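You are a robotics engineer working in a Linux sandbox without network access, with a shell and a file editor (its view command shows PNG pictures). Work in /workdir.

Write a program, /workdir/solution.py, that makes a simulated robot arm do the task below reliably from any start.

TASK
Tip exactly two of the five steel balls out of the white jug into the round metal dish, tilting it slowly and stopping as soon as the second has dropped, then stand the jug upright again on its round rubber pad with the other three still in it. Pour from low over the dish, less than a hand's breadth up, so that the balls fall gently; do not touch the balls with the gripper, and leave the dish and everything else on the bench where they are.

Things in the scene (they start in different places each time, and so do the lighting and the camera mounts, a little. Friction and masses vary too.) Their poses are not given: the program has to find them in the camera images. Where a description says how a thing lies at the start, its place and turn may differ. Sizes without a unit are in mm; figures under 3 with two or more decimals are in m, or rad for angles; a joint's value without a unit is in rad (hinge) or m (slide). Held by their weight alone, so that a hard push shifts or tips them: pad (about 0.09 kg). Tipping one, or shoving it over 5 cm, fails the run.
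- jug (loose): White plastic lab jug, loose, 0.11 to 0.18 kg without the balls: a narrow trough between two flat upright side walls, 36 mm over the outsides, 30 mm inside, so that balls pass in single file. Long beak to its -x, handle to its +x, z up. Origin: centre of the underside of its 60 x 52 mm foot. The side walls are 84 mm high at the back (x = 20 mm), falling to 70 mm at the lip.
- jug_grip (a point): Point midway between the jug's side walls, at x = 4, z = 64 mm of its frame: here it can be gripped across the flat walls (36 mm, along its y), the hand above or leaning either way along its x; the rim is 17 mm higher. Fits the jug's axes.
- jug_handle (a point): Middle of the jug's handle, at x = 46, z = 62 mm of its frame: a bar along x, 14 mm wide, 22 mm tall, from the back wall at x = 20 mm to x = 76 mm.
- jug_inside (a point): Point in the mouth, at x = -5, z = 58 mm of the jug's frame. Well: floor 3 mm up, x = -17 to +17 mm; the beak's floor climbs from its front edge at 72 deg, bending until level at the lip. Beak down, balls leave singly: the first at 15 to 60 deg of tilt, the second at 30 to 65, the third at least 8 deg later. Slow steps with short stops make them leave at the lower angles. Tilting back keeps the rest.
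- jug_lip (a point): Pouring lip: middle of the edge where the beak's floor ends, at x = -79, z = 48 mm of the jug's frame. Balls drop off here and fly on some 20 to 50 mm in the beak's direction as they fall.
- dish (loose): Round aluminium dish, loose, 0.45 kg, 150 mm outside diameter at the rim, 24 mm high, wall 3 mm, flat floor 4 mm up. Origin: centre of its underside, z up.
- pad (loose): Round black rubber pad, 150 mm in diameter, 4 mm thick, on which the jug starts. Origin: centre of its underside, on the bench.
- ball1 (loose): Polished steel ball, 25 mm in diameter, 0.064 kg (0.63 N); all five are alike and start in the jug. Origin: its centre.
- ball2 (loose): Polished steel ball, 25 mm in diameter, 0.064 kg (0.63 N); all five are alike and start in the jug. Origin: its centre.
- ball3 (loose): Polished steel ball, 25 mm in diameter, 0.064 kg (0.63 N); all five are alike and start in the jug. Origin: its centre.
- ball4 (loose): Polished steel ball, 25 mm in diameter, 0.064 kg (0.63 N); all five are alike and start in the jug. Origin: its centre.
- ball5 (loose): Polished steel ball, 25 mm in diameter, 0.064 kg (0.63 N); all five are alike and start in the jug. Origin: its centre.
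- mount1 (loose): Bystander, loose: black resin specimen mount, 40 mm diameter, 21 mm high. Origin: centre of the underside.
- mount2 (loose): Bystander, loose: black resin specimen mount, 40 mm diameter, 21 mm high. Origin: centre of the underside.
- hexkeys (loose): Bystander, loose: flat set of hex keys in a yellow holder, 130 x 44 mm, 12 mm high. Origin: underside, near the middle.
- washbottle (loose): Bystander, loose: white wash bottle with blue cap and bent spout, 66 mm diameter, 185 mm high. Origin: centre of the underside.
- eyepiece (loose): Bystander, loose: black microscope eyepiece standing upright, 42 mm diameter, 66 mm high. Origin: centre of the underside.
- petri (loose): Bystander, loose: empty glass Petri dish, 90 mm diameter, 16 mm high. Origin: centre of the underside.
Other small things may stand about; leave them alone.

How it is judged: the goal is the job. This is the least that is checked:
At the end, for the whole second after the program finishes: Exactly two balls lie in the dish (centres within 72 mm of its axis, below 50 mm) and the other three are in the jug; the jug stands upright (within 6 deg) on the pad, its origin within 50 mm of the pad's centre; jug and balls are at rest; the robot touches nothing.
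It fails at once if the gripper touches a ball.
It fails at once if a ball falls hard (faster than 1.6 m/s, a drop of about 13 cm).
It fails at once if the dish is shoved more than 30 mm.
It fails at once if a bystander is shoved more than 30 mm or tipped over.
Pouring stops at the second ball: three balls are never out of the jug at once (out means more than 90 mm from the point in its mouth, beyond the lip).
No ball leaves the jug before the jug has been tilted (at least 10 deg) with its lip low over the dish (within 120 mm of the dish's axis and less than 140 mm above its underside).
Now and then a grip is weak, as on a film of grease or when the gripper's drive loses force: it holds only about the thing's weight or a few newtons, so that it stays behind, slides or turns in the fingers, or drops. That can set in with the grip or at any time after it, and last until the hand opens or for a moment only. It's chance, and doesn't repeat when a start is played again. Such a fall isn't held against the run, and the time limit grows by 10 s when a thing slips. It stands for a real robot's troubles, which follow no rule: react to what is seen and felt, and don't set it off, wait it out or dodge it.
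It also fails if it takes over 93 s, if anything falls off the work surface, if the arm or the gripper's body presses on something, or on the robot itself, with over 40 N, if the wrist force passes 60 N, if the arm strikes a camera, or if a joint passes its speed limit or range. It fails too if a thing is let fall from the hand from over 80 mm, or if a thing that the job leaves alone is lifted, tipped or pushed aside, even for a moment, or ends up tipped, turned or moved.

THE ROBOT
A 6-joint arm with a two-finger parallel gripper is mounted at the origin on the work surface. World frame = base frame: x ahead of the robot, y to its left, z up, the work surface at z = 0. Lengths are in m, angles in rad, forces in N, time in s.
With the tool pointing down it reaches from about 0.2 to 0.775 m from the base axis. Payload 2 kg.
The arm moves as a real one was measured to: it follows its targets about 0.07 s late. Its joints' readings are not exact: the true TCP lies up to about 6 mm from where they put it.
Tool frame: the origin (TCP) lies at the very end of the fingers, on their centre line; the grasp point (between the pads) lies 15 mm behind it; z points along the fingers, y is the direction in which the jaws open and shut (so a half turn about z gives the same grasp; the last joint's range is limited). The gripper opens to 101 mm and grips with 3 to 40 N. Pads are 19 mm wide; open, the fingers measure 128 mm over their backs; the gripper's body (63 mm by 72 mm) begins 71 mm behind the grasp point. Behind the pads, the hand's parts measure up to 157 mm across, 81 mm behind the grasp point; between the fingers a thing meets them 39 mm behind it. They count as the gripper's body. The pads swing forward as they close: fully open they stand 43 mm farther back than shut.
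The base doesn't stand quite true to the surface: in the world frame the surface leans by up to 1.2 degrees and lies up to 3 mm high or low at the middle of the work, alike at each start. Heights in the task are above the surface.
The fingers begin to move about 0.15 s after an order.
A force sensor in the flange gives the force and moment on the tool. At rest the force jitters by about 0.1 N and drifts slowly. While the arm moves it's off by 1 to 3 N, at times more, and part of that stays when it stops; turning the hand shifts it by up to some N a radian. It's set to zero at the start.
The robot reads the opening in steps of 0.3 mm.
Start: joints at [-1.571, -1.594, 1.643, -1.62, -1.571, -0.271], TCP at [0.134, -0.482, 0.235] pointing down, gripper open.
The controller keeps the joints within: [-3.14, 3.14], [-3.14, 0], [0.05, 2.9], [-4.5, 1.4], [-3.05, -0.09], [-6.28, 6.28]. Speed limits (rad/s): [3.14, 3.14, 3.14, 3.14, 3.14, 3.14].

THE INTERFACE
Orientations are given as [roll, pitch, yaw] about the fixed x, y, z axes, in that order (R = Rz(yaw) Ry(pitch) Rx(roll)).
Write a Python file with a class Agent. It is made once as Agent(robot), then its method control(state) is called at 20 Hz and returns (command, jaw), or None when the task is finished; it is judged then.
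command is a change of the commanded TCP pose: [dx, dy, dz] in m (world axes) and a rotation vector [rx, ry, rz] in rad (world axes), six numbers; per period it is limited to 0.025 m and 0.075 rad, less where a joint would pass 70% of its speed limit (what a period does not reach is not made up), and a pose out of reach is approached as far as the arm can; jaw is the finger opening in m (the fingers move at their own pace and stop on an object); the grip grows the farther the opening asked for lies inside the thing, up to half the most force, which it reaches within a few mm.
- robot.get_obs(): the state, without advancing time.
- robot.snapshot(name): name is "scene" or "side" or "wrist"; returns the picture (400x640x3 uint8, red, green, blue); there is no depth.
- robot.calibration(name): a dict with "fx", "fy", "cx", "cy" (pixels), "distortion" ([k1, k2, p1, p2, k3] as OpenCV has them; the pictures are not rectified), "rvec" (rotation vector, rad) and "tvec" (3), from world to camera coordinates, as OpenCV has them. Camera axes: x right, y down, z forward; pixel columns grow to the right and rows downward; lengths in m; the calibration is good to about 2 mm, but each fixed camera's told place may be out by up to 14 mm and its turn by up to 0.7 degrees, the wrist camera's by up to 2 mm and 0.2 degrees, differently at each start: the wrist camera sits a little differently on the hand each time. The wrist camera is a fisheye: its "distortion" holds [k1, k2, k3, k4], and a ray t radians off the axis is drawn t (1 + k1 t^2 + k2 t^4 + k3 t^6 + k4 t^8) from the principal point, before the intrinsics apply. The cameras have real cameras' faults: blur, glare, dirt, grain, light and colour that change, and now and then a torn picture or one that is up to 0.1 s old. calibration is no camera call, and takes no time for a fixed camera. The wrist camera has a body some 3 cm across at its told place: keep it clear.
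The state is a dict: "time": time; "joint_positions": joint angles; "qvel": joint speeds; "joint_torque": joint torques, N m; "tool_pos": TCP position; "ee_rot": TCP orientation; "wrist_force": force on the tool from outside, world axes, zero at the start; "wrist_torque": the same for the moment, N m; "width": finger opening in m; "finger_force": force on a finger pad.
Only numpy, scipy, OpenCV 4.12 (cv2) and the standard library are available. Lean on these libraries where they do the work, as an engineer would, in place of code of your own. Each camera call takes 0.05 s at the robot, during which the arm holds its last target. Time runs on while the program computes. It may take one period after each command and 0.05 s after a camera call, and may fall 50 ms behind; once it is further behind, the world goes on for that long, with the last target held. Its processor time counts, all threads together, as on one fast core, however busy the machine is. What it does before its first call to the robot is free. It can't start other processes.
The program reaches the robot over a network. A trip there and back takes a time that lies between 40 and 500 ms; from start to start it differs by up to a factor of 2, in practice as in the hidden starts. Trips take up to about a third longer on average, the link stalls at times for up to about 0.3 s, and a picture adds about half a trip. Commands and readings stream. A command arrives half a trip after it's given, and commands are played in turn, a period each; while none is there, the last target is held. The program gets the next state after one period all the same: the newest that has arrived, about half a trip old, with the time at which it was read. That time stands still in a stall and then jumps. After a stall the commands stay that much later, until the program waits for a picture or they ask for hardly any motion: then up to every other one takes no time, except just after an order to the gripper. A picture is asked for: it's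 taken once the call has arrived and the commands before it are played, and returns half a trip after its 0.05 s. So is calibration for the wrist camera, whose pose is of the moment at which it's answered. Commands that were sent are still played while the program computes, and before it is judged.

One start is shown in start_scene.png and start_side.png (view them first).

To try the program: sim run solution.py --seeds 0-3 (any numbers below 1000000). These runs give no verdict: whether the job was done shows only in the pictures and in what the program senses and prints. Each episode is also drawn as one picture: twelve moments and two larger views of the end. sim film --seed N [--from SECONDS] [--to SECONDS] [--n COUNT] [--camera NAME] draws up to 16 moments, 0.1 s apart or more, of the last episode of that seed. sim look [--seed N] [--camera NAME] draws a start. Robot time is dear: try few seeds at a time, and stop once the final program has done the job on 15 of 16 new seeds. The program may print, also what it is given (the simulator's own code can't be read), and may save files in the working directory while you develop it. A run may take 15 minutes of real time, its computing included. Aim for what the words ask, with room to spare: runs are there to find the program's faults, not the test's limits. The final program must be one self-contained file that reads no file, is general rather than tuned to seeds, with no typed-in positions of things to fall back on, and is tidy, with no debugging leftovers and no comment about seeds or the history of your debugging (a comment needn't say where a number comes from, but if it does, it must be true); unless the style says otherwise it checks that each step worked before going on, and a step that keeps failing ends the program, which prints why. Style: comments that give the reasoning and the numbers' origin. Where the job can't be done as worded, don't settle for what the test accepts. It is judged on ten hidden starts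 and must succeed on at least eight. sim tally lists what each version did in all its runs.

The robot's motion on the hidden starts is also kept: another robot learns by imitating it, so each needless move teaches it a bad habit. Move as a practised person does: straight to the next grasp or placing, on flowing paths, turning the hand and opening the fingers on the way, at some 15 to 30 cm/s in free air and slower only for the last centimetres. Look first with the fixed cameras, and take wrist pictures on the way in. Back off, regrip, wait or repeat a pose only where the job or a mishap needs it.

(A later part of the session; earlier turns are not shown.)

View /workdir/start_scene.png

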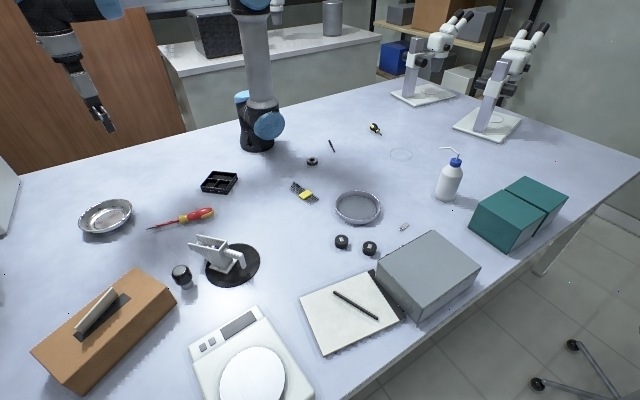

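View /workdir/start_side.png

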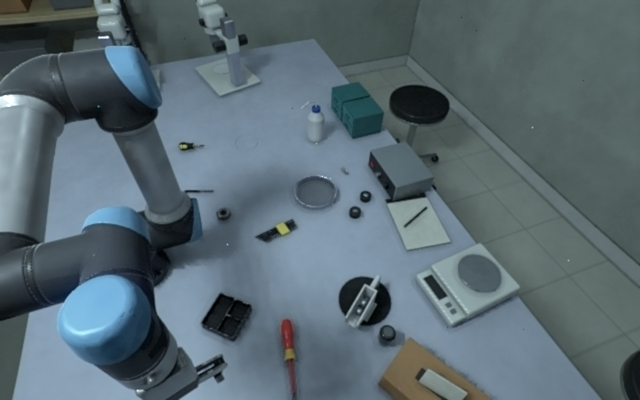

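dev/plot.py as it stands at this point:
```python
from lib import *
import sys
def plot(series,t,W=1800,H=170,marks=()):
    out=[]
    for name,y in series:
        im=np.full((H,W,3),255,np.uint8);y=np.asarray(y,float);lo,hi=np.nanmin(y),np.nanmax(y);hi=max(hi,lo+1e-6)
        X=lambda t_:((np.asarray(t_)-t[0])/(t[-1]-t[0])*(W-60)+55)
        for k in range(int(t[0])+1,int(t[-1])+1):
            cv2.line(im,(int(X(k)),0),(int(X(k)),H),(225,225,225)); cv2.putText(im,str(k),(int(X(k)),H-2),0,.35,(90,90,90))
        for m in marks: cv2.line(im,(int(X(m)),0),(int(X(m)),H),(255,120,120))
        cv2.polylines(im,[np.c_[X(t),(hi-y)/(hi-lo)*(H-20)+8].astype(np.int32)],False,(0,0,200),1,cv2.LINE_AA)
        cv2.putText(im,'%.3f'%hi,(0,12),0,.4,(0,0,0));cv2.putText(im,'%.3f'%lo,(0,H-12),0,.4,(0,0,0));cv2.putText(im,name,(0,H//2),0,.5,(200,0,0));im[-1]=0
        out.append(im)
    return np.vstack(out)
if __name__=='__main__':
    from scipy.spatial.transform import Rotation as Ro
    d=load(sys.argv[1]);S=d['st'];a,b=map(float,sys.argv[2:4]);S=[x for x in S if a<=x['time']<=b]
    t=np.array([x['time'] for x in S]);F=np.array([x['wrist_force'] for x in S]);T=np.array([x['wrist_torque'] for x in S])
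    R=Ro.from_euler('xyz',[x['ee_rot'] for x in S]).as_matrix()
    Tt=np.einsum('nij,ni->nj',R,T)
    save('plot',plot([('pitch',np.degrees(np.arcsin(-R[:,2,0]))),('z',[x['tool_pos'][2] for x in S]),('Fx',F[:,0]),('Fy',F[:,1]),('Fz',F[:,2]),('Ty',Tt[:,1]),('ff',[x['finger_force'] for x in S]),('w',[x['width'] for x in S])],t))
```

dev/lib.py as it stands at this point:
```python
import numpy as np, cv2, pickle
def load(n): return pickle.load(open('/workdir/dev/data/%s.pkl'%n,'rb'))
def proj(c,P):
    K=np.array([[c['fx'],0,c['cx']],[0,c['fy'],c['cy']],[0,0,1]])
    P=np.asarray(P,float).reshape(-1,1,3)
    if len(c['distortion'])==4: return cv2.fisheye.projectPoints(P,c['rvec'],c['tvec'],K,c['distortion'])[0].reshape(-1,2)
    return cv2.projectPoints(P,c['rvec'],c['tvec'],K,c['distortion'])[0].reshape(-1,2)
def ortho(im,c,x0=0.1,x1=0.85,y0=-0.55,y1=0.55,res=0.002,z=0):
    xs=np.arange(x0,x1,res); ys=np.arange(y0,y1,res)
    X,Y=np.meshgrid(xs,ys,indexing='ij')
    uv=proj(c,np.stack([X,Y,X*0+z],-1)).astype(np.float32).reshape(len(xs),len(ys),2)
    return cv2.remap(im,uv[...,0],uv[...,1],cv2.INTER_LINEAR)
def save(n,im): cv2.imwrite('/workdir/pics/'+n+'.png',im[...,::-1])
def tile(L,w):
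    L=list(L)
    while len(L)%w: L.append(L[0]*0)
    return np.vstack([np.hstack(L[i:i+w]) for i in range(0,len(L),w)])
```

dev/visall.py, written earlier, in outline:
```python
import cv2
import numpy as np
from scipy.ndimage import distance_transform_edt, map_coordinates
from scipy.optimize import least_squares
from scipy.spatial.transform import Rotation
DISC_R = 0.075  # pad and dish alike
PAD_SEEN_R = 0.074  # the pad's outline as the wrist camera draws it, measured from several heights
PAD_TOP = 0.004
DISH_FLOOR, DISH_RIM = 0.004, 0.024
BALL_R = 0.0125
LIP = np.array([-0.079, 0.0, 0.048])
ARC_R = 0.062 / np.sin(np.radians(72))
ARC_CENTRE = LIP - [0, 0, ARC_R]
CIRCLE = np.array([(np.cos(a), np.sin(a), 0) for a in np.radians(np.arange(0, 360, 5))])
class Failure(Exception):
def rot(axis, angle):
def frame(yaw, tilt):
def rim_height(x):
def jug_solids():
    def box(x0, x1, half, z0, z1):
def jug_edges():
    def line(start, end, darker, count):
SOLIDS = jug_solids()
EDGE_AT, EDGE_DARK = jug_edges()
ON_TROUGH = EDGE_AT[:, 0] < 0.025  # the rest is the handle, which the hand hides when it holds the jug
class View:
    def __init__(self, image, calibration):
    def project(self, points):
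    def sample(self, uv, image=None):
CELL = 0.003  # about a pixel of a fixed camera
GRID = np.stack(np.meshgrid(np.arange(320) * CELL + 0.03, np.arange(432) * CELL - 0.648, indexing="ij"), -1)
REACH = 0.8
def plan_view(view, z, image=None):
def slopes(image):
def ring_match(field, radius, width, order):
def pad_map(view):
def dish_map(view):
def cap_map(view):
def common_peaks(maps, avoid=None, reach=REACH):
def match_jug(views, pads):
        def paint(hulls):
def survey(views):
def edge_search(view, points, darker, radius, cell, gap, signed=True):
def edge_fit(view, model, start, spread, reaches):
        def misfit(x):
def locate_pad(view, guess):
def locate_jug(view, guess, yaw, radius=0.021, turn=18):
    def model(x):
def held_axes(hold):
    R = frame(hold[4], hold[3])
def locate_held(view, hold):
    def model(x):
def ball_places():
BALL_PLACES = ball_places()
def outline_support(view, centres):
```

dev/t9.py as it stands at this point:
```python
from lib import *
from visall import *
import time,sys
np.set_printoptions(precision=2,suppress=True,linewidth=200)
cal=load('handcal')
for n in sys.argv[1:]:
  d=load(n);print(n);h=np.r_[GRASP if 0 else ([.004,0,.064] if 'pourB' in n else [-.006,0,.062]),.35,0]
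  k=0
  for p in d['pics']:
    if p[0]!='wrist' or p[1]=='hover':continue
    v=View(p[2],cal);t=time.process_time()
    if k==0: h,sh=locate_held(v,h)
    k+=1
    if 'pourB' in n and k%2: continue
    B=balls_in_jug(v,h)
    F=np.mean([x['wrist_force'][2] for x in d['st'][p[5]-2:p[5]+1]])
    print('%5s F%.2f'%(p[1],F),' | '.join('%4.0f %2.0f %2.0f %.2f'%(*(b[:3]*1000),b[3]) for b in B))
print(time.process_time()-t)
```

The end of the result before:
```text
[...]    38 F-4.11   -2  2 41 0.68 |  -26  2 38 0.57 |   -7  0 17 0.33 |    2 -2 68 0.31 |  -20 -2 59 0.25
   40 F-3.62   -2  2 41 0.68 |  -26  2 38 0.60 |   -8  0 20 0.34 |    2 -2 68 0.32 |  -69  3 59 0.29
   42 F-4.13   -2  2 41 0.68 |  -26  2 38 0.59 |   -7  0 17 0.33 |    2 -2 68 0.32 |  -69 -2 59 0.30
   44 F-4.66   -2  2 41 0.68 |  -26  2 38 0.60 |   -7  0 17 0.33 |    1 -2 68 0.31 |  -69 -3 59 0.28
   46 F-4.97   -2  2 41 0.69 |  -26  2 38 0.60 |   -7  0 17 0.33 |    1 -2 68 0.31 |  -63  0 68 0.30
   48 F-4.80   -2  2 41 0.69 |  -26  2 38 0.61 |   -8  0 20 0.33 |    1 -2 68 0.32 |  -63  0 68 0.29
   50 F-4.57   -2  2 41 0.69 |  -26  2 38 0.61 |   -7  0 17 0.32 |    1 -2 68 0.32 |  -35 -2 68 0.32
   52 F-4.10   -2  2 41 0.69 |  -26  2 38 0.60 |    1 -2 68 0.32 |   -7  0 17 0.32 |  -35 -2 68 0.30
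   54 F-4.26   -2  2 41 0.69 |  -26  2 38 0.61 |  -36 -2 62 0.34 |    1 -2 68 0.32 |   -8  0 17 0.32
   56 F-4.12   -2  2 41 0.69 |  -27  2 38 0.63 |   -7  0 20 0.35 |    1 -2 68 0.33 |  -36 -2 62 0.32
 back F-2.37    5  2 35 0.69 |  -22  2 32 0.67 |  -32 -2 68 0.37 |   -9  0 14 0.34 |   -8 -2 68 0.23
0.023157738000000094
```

```bash
cd /workdir/dev; python3 plot.py stepA_1 3 11; python3 - <<'E'
from lib import *
from visall import *
np.set_printoptions(precision=4,suppress=True)
cal=load('handcal');d=load('stepA_1')
save('z',tile([p[2] for p in d['pics'][2:5]]+[load('stepA_3')['pics'][3][2]],2))
h=np.array([-.006,0,.062,.35,0])
for p in d['pics'][3:9]:
    h,sh=locate_held(View(p[2],cal),h);print(p[1],h,sh)
E
```

View /workdir/pics/plot.png

View /workdir/pics/z.png

View /workdir/pics/film_51_0.png

```text
lift [-0.0097  0.0004  0.0713  0.3234  0.0109] 0.5697674418604651
0 [-0.0088  0.0003  0.0879  0.2737  0.0149] 0.7558139534883721
14 [-0.0073  0.0005  0.0872  0.2877  0.0104] 0.8372093023255814
16 [-0.0072  0.0005  0.0872  0.2886  0.0109] 0.8604651162790697
18 [-0.0073  0.0005  0.0872  0.2865  0.0113] 0.8488372093023255
20 [-0.0074  0.0005  0.0871  0.284   0.0111] 0.8604651162790697
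```

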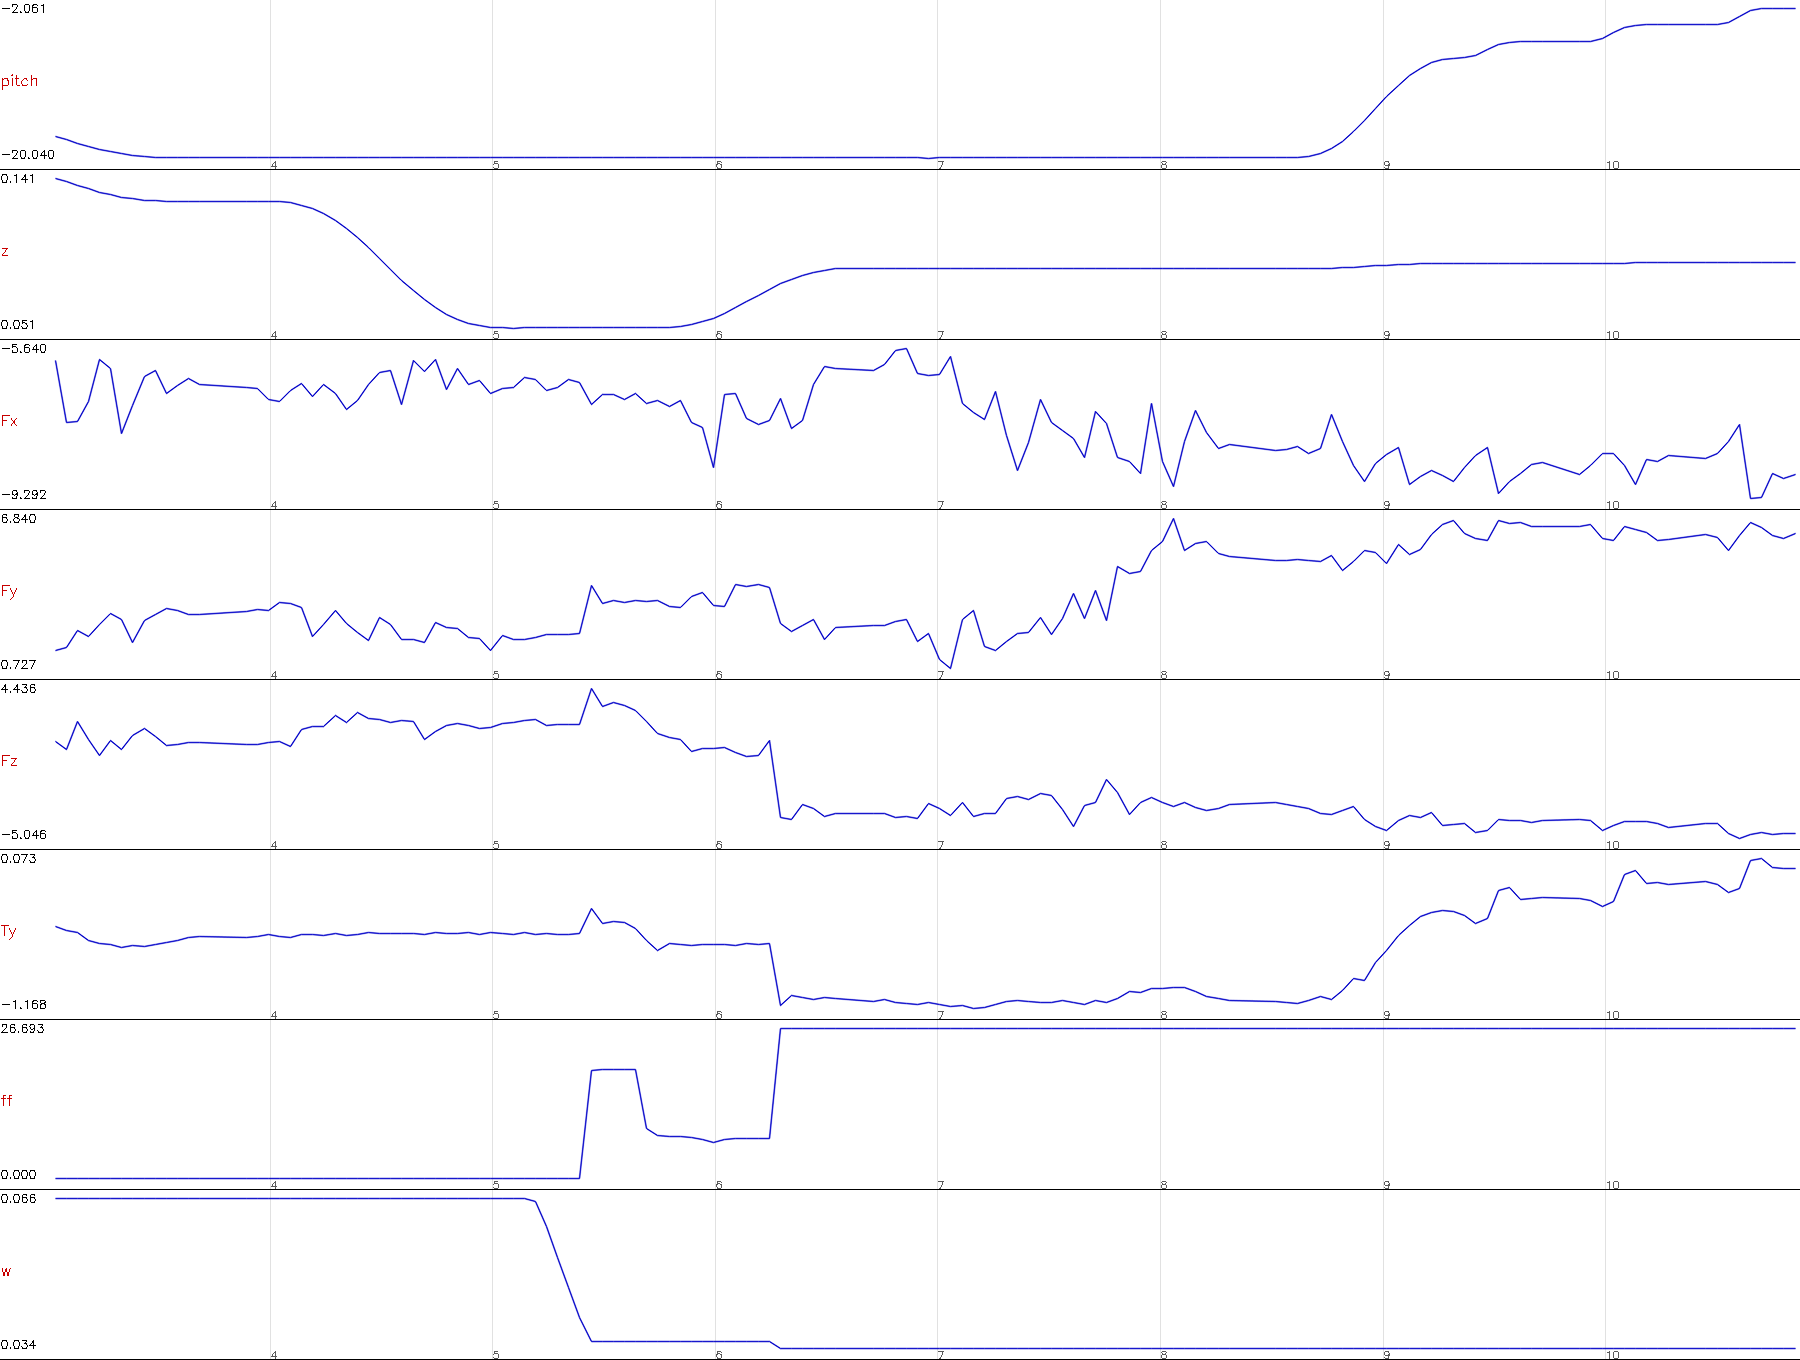

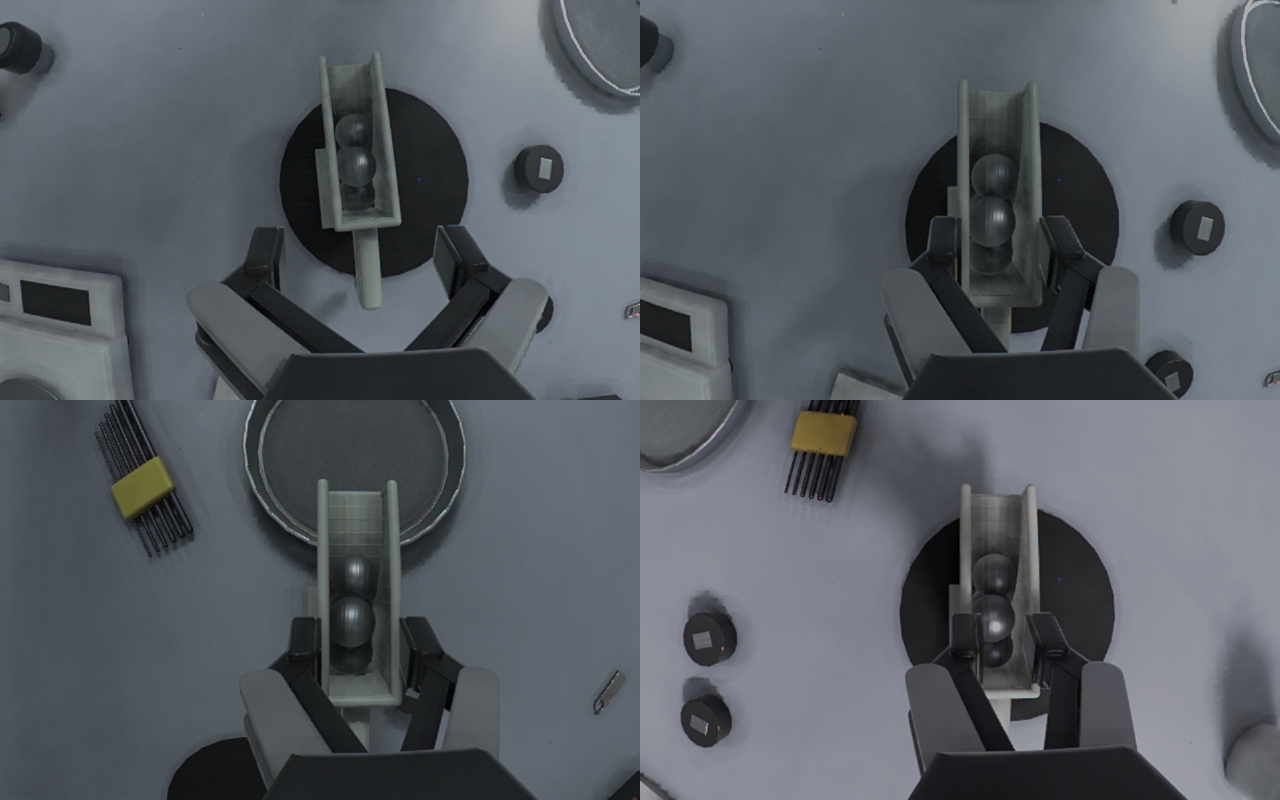

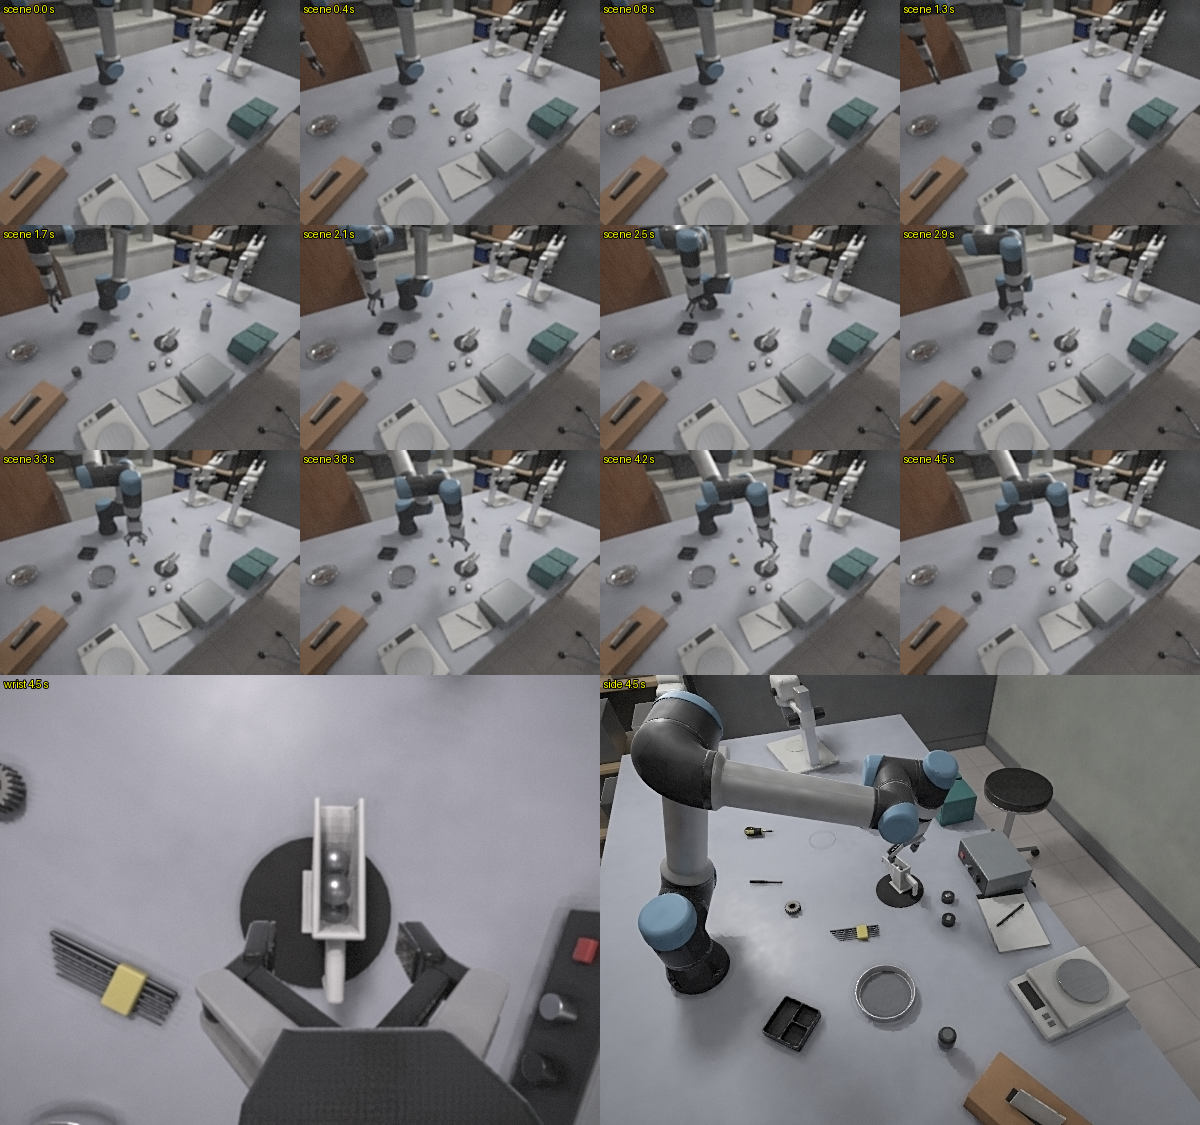

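```bash
cd /workdir/dev; cat > t10.py <<'E'
from lib import *
from visall import *
cal=load('handcal');L=[]
for n,ks in (('pourB_5',(5,20,27)),('pourB_6',(5,22,26,32)),('stepA_1',(6,17,19)),('stepA_2',(6,15,16,19,-1))):
  d=load(n)
  for k in ks:
    im=d['pics'][k][2][110:300,315:415]
    g=np.log(cv2.cvtColor(im,cv2.COLOR_RGB2GRAY).astype(np.float32)+10)
    a=(im/np.percentile(im,99)*240).clip(0,255).astype(np.uint8)
    s=slopes(cv2.GaussianBlur(g,(0,0),1.0))
    e=cv2.Canny((s.imag*2000).astype(np.int16),(s.real*2000).astype(np.int16),10,24,L2gradient=True)
    L.append(cv2.resize(np.vstack([a,np.dstack([np.uint8(255*abs(s)/(abs(s)+.02))]*3),np.dstack([e]*3)]),None,fx=1.3,fy=1.3,interpolation=cv2.INTER_CUBIC))
save('z',tile(L,15))
E
python3 t10.py
```

View /workdir/pics/z.png

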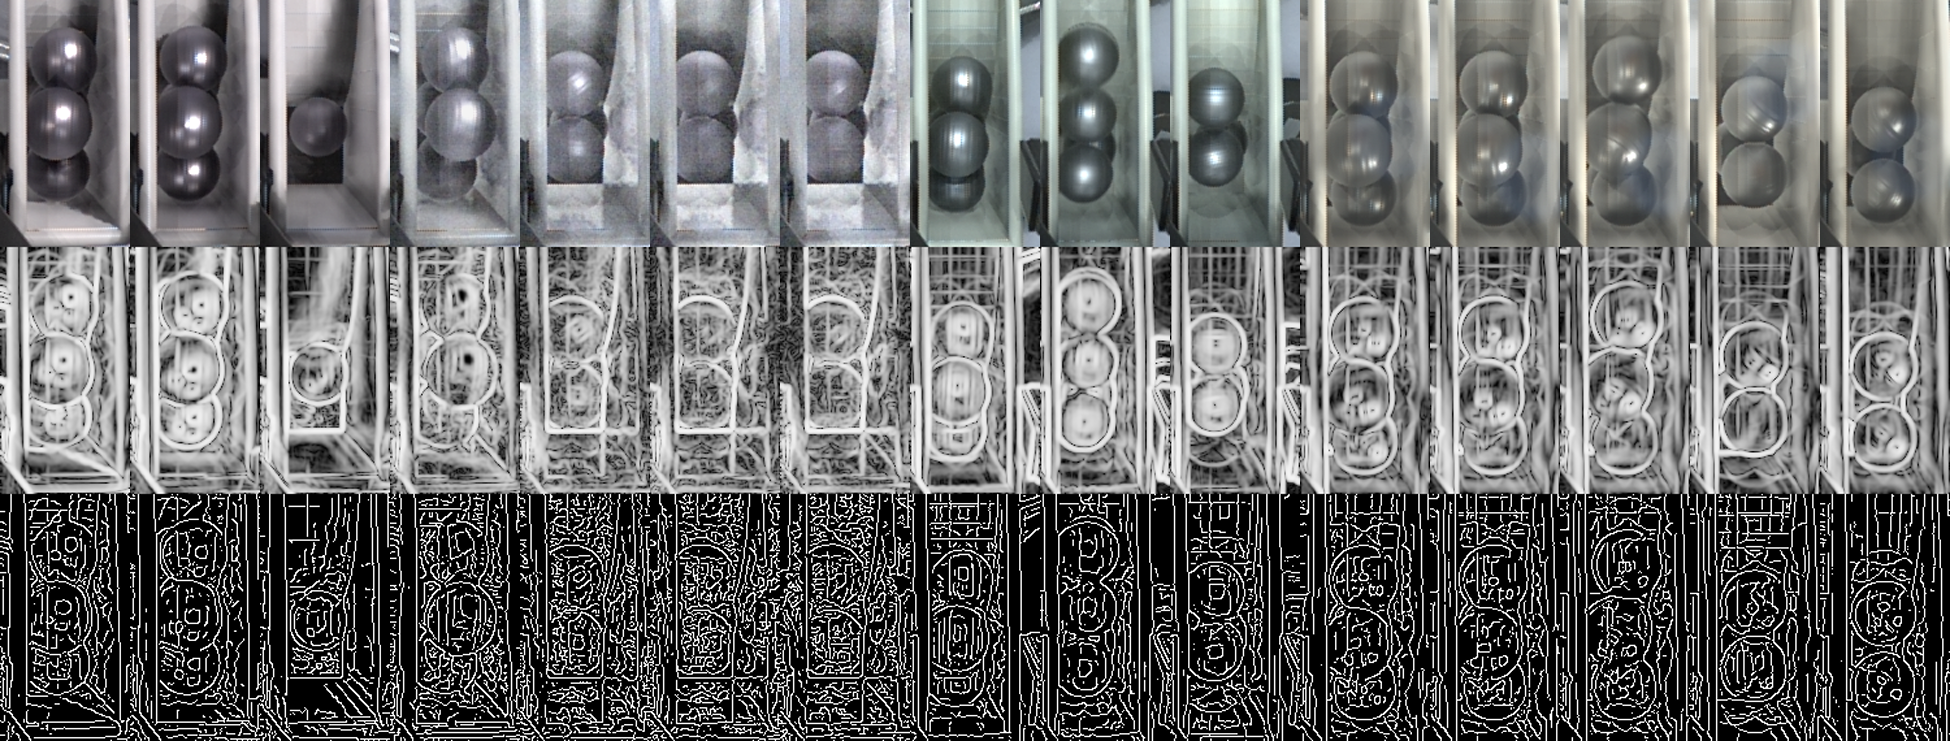

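```bash
cd /workdir/dev; cat > b_balls.py <<'E'


def ball_places():
    """Where a ball's centre can lie in the jug: in the well or piled over it, or on the beak's floor."""
    x, z = np.mgrid[-24:6.1:1.0, 15:62:3.0].reshape(2, -1) / 1000
    free = np.hypot(x - ARC_CENTRE[0], z - ARC_CENTRE[2]) > ARC_R + BALL_R - 0.002
    slope = np.radians(np.arange(0, 46, 0.75))
    x = np.r_[x[free], ARC_CENTRE[0] + (ARC_R + BALL_R) * np.sin(slope)]
    z = np.r_[z[free], ARC_CENTRE[2] + (ARC_R + BALL_R) * np.cos(slope)]
    return np.vstack([np.c_[x, np.full_like(x, y), z] for y in np.linspace(-0.003, 0.003, 7)])


BALL_PLACES = ball_places()


def outline_support(view, centres):
    uv = view.project(centres)
    radius = view.K[0, 0] * BALL_R / np.linalg.norm(centres - view.eye, axis=1)
    around = CIRCLE[::2, :2]
    outline = uv[:, None] + radius[:, None, None] * around
    slope = slopes(view.log)
    slope = np.dstack([slope.imag, slope.real]).astype(np.float32)
    slope = view.sample(outline, slope - cv2.GaussianBlur(slope, (0, 0), SG))
    radial = (slope * around).sum(2)
    sideways = slope[..., 0] * around[:, 1] - slope[..., 1] * around[:, 0]
    smooth = lambda a: uniform_filter1d(a, NW, axis=1, mode="wrap")
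    radial, sideways = abs(smooth(radial)), smooth(abs(sideways))
    return uv, radius, outline, radial / (radial + KS*sideways + C0)
SG,NW,KS,C0=2.5,5,2,.004
from scipy.ndimage import uniform_filter1d

def balls_in_jug(view, hold):
    R, origin = held_axes(hold)
    uv, radius, outline, support = outline_support(view, origin + BALL_PLACES @ R.T)
    free = np.ones(len(uv), bool)
    seen = np.ones(support.shape) * (0.3 + abs(CIRCLE[::2, 1]))
    whole = seen[0].sum()
    found = []
    while free.any() and len(found) < 5:
        score = np.where(free, (support * seen).sum(1) / (seen.sum(1) + 0.2 * whole), -1)
        best = score.argmax()
        if score[best] < 0.15:
            break
        found.append(np.r_[BALL_PLACES[best], score[best]])
        free &= np.linalg.norm(BALL_PLACES - BALL_PLACES[best], axis=1) > 1.6 * BALL_R
        free &= np.linalg.norm(uv - uv[best], axis=1) > 1.0 * radius[best]
        seen[np.linalg.norm(outline - uv[best], axis=2) < radius[best] + 2] = 0
    return np.array(found).reshape(-1, 4)
E
cat a_vision.py b_balls.py > visall.py; sed -i "s/    if k==0: h,sh=locate_held(v,h)/    if k==0:\n      for _ in range(5): h,sh=locate_held(v,h)/; s/if 'pourB' in n and k%2/if k%(3 if 'pourB' in n else 2)/" t9.py; python3 t9.py pourB_5 pourB_6 stepA_1 stepA_2
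```

```text
pourB_5
   t0 F-6.09  -13 -3 57 0.50 |    6  0 33 0.51 |  -35  0 47 0.36 |  -63 -3 59 0.26
   15 F-5.38  -13 -3 57 0.45 |    6  0 33 0.54 |  -36  0 47 0.38 |  -63 -3 59 0.28
   20 F-4.94  -13 -3 57 0.46 |    6  0 33 0.53 |  -36  0 47 0.38 |  -63 -3 59 0.28
   25 F-5.26    6  0 33 0.46 |  -13  0 24 0.48 |  -36  0 47 0.39 |  -63 -3 59 0.26
   31 F-3.76    6  0 33 0.46 |  -13 -1 42 0.49 |  -34  2 46 0.40 |  -63 -3 59 0.27
   36 F-3.85    6  0 33 0.48 |  -13  0 24 0.45 |  -35  1 47 0.39 |  -64 -3 59 0.26
   41 F-2.73  -32  0 44 0.45 |   -5 -2 21 0.41 |    6 -2 39 0.28 |  -64 -3 59 0.26 |  -18 -1 60 0.16
   46 F-1.71   -9  2 15 0.55 |    6  0 30 0.30 |  -64 -2 59 0.26 |  -29 -1 42 0.25
   52 F-1.71   -9  2 15 0.55 |    5 -1 36 0.30 |  -64 -2 59 0.27 |  -29 -1 42 0.25
   57 F-1.69   -9  2 15 0.59 |   -1  0 51 0.30 |  -63 -2 59 0.29 |  -29 -1 42 0.26
   62 F-1.65   -9  2 15 0.58 |    4 -1 39 0.27 |  -36 -1 47 0.26 |  -63 -2 59 0.26 |  -22  0 33 0.15
   67 F-1.91  -33 -3 45 0.46 |   -5 -1 57 0.32 |  -75 -3 60 0.28 |  -16 -2 27 0.20 |  -51 -2 55 0.20
  end F-1.51   -5  0 48 0.36 |  -31 -1 44 0.31 |  -51 -2 55 0.27 |  -73 -2 60 0.24 |  -17  0 27 0.20
pourB_6
   t0 F-5.74  -12  2 54 0.48 |    5 -2 39 0.44 |  -35  1 47 0.43 |  -63 -2 59 0.27
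   15 F-5.51  -13  2 57 0.49 |    5 -2 39 0.45 |  -35  1 47 0.37 |  -64 -2 59 0.25
   20 F-5.09  -13  2 57 0.51 |    6 -2 36 0.46 |  -35  1 47 0.40 |  -65  0 59 0.29
   25 F-4.68  -13  2 57 0.51 |    6 -2 33 0.46 |  -35  1 47 0.42 |  -64 -3 59 0.28
   31 F-3.04  -13  2 57 0.53 |    6 -2 36 0.48 |  -35  1 47 0.48 |  -65 -2 59 0.26
   36 F-2.76  -13  2 57 0.50 |  -35  1 47 0.51 |    6 -2 36 0.46 |  -65  0 59 0.28
   41 F-1.47  -26 -3 40 0.43 |    0  0 27 0.37 |  -64 -2 59 0.27 |  -43 -1 52 0.24 |  -15 -1 57 0.19
   46 F-1.40   -1 -2 30 0.40 |  -26 -3 40 0.42 |  -51 -1 55 0.27 |  -15 -1 57 0.22 |  -71 -1 60 0.22
   52 F-0.80  -26 -3 40 0.42 |    1 -3 21 0.37 |  -50 -1 55 0.28 |  -72 -2 60 0.21 |  -15 -1 57 0.19
   57 F-0.75  -26 -3 40 0.42 |    1 -3 21 0.39 |  -68  0 60 0.33 |  -15 -1 57 0.22 |  -46  0 53 0.19
   62 F1.12   -8  1 15 0.53 |  -57 -1 57 0.25 |  -38  0 49 0.25 |    5  1 33 0.24 |  -78 -2 60 0.18
   67 F1.72  -24 -3 42 0.47 |    1  1 15 0.31 |  -63  0 59 0.23 |  -43 -2 52 0.19 |    6 -1 57 0.16
  end F2.27   -7 -3 60 0.33 |  -34 -1 46 0.25 |  -65 -2 59 0.24 |  -19  0 30 0.15
stepA_1
    0 F-2.97  -13 -2 45 0.51 |    5 -2 36 0.44 |  -35 -1 47 0.35 |  -64  3 59 0.33
   16 F-4.22  -12 -2 45 0.49 |    5 -2 33 0.52 |  -35 -1 47 0.42 |  -65  3 59 0.30
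   20 F-5.09    5 -2 33 0.48 |  -12 -1 21 0.48 |  -35  0 47 0.42 |  -67 -1 60 0.27
   24 F-4.69    5 -2 33 0.50 |  -12 -1 21 0.48 |  -36 -1 47 0.40 |  -65 -1 59 0.27
   28 F-5.45    5 -2 33 0.49 |  -12 -1 21 0.48 |  -36 -1 47 0.45 |  -67 -1 60 0.28
   32 F-6.03    6 -1 27 0.49 |  -13 -2 42 0.46 |  -36  0 47 0.49 |  -67 -1 60 0.28
   36 F-6.86    6 -1 27 0.48 |  -14 -2 42 0.49 |  -37 -1 48 0.45 |  -67 -3 60 0.26
   40 F-5.98   -5 -3 30 0.57 |  -31 -2 44 0.41 |  -67 -1 60 0.27 |    4 -2 51 0.26 |  -20  3 60 0.16
   44 F-6.47   -4 -2 24 0.49 |  -32 -2 44 0.42 |    5 -3 45 0.38 |  -67 -1 60 0.28
   48 F-5.62  -10  2 15 0.50 |    4 -2 36 0.28 |  -67  0 60 0.25 |  -45 -2 52 0.23
   52 F-7.02  -11  1 18 0.44 |    1 -2 39 0.28 |  -79 -2 60 0.26 |  -41 -1 51 0.23 |  -25 -2 38 0.21
   56 F-6.32  -11  2 18 0.43 |  -66 -2 59 0.26 |    1 -2 39 0.26 |  -46 -3 53 0.25 |  -27 -2 41 0.20
stepA_2
    0 F-3.64  -35  0 47 0.46 |    5  1 42 0.44 |  -10  2 24 0.36 |  -65  0 59 0.28
   16 F-4.82    5  1 42 0.47 |  -11  0 27 0.49 |  -35  0 47 0.49 |  -65  0 59 0.26
   20 F-4.67    5  1 42 0.48 |  -11  0 27 0.48 |  -35  0 47 0.50 |  -65  0 59 0.26
   24 F-5.34    5  1 42 0.48 |  -35  0 47 0.48 |  -10  2 15 0.37 |  -65  0 59 0.27
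   28 F-4.69  -35  0 47 0.48 |    5  1 42 0.46 |  -11  0 27 0.39 |  -65 -1 59 0.28
   32 F-3.99  -35  0 47 0.48 |    5  1 42 0.45 |  -11  0 27 0.38 |  -65 -2 59 0.28
   36 F-5.42    6  2 36 0.52 |  -40  1 50 0.47 |  -15  1 30 0.41 |  -65 -2 59 0.27
   40 F-3.62   -1  2 36 0.61 |  -26  1 40 0.54 |  -69  0 60 0.32 |  -45 -1 52 0.22
   44 F-4.66   -1  2 36 0.59 |  -26  1 40 0.55 |  -69  0 60 0.30 |  -49  0 55 0.19
   48 F-4.80   -1  2 36 0.59 |  -26  1 40 0.56 |  -64 -2 59 0.27 |  -44 -1 52 0.21 |  -10 -2 15 0.15
   52 F-4.10   -1  2 36 0.59 |  -26  1 40 0.55 |  -52 -1 56 0.28 |  -74 -2 60 0.23 |  -10 -2 15 0.16
   56 F-4.12   -1  2 36 0.60 |  -26  1 40 0.54 |  -52 -1 56 0.29 |  -72 -2 60 0.25 |  -11 -1 18 0.17
1.314000000007809e-05
```

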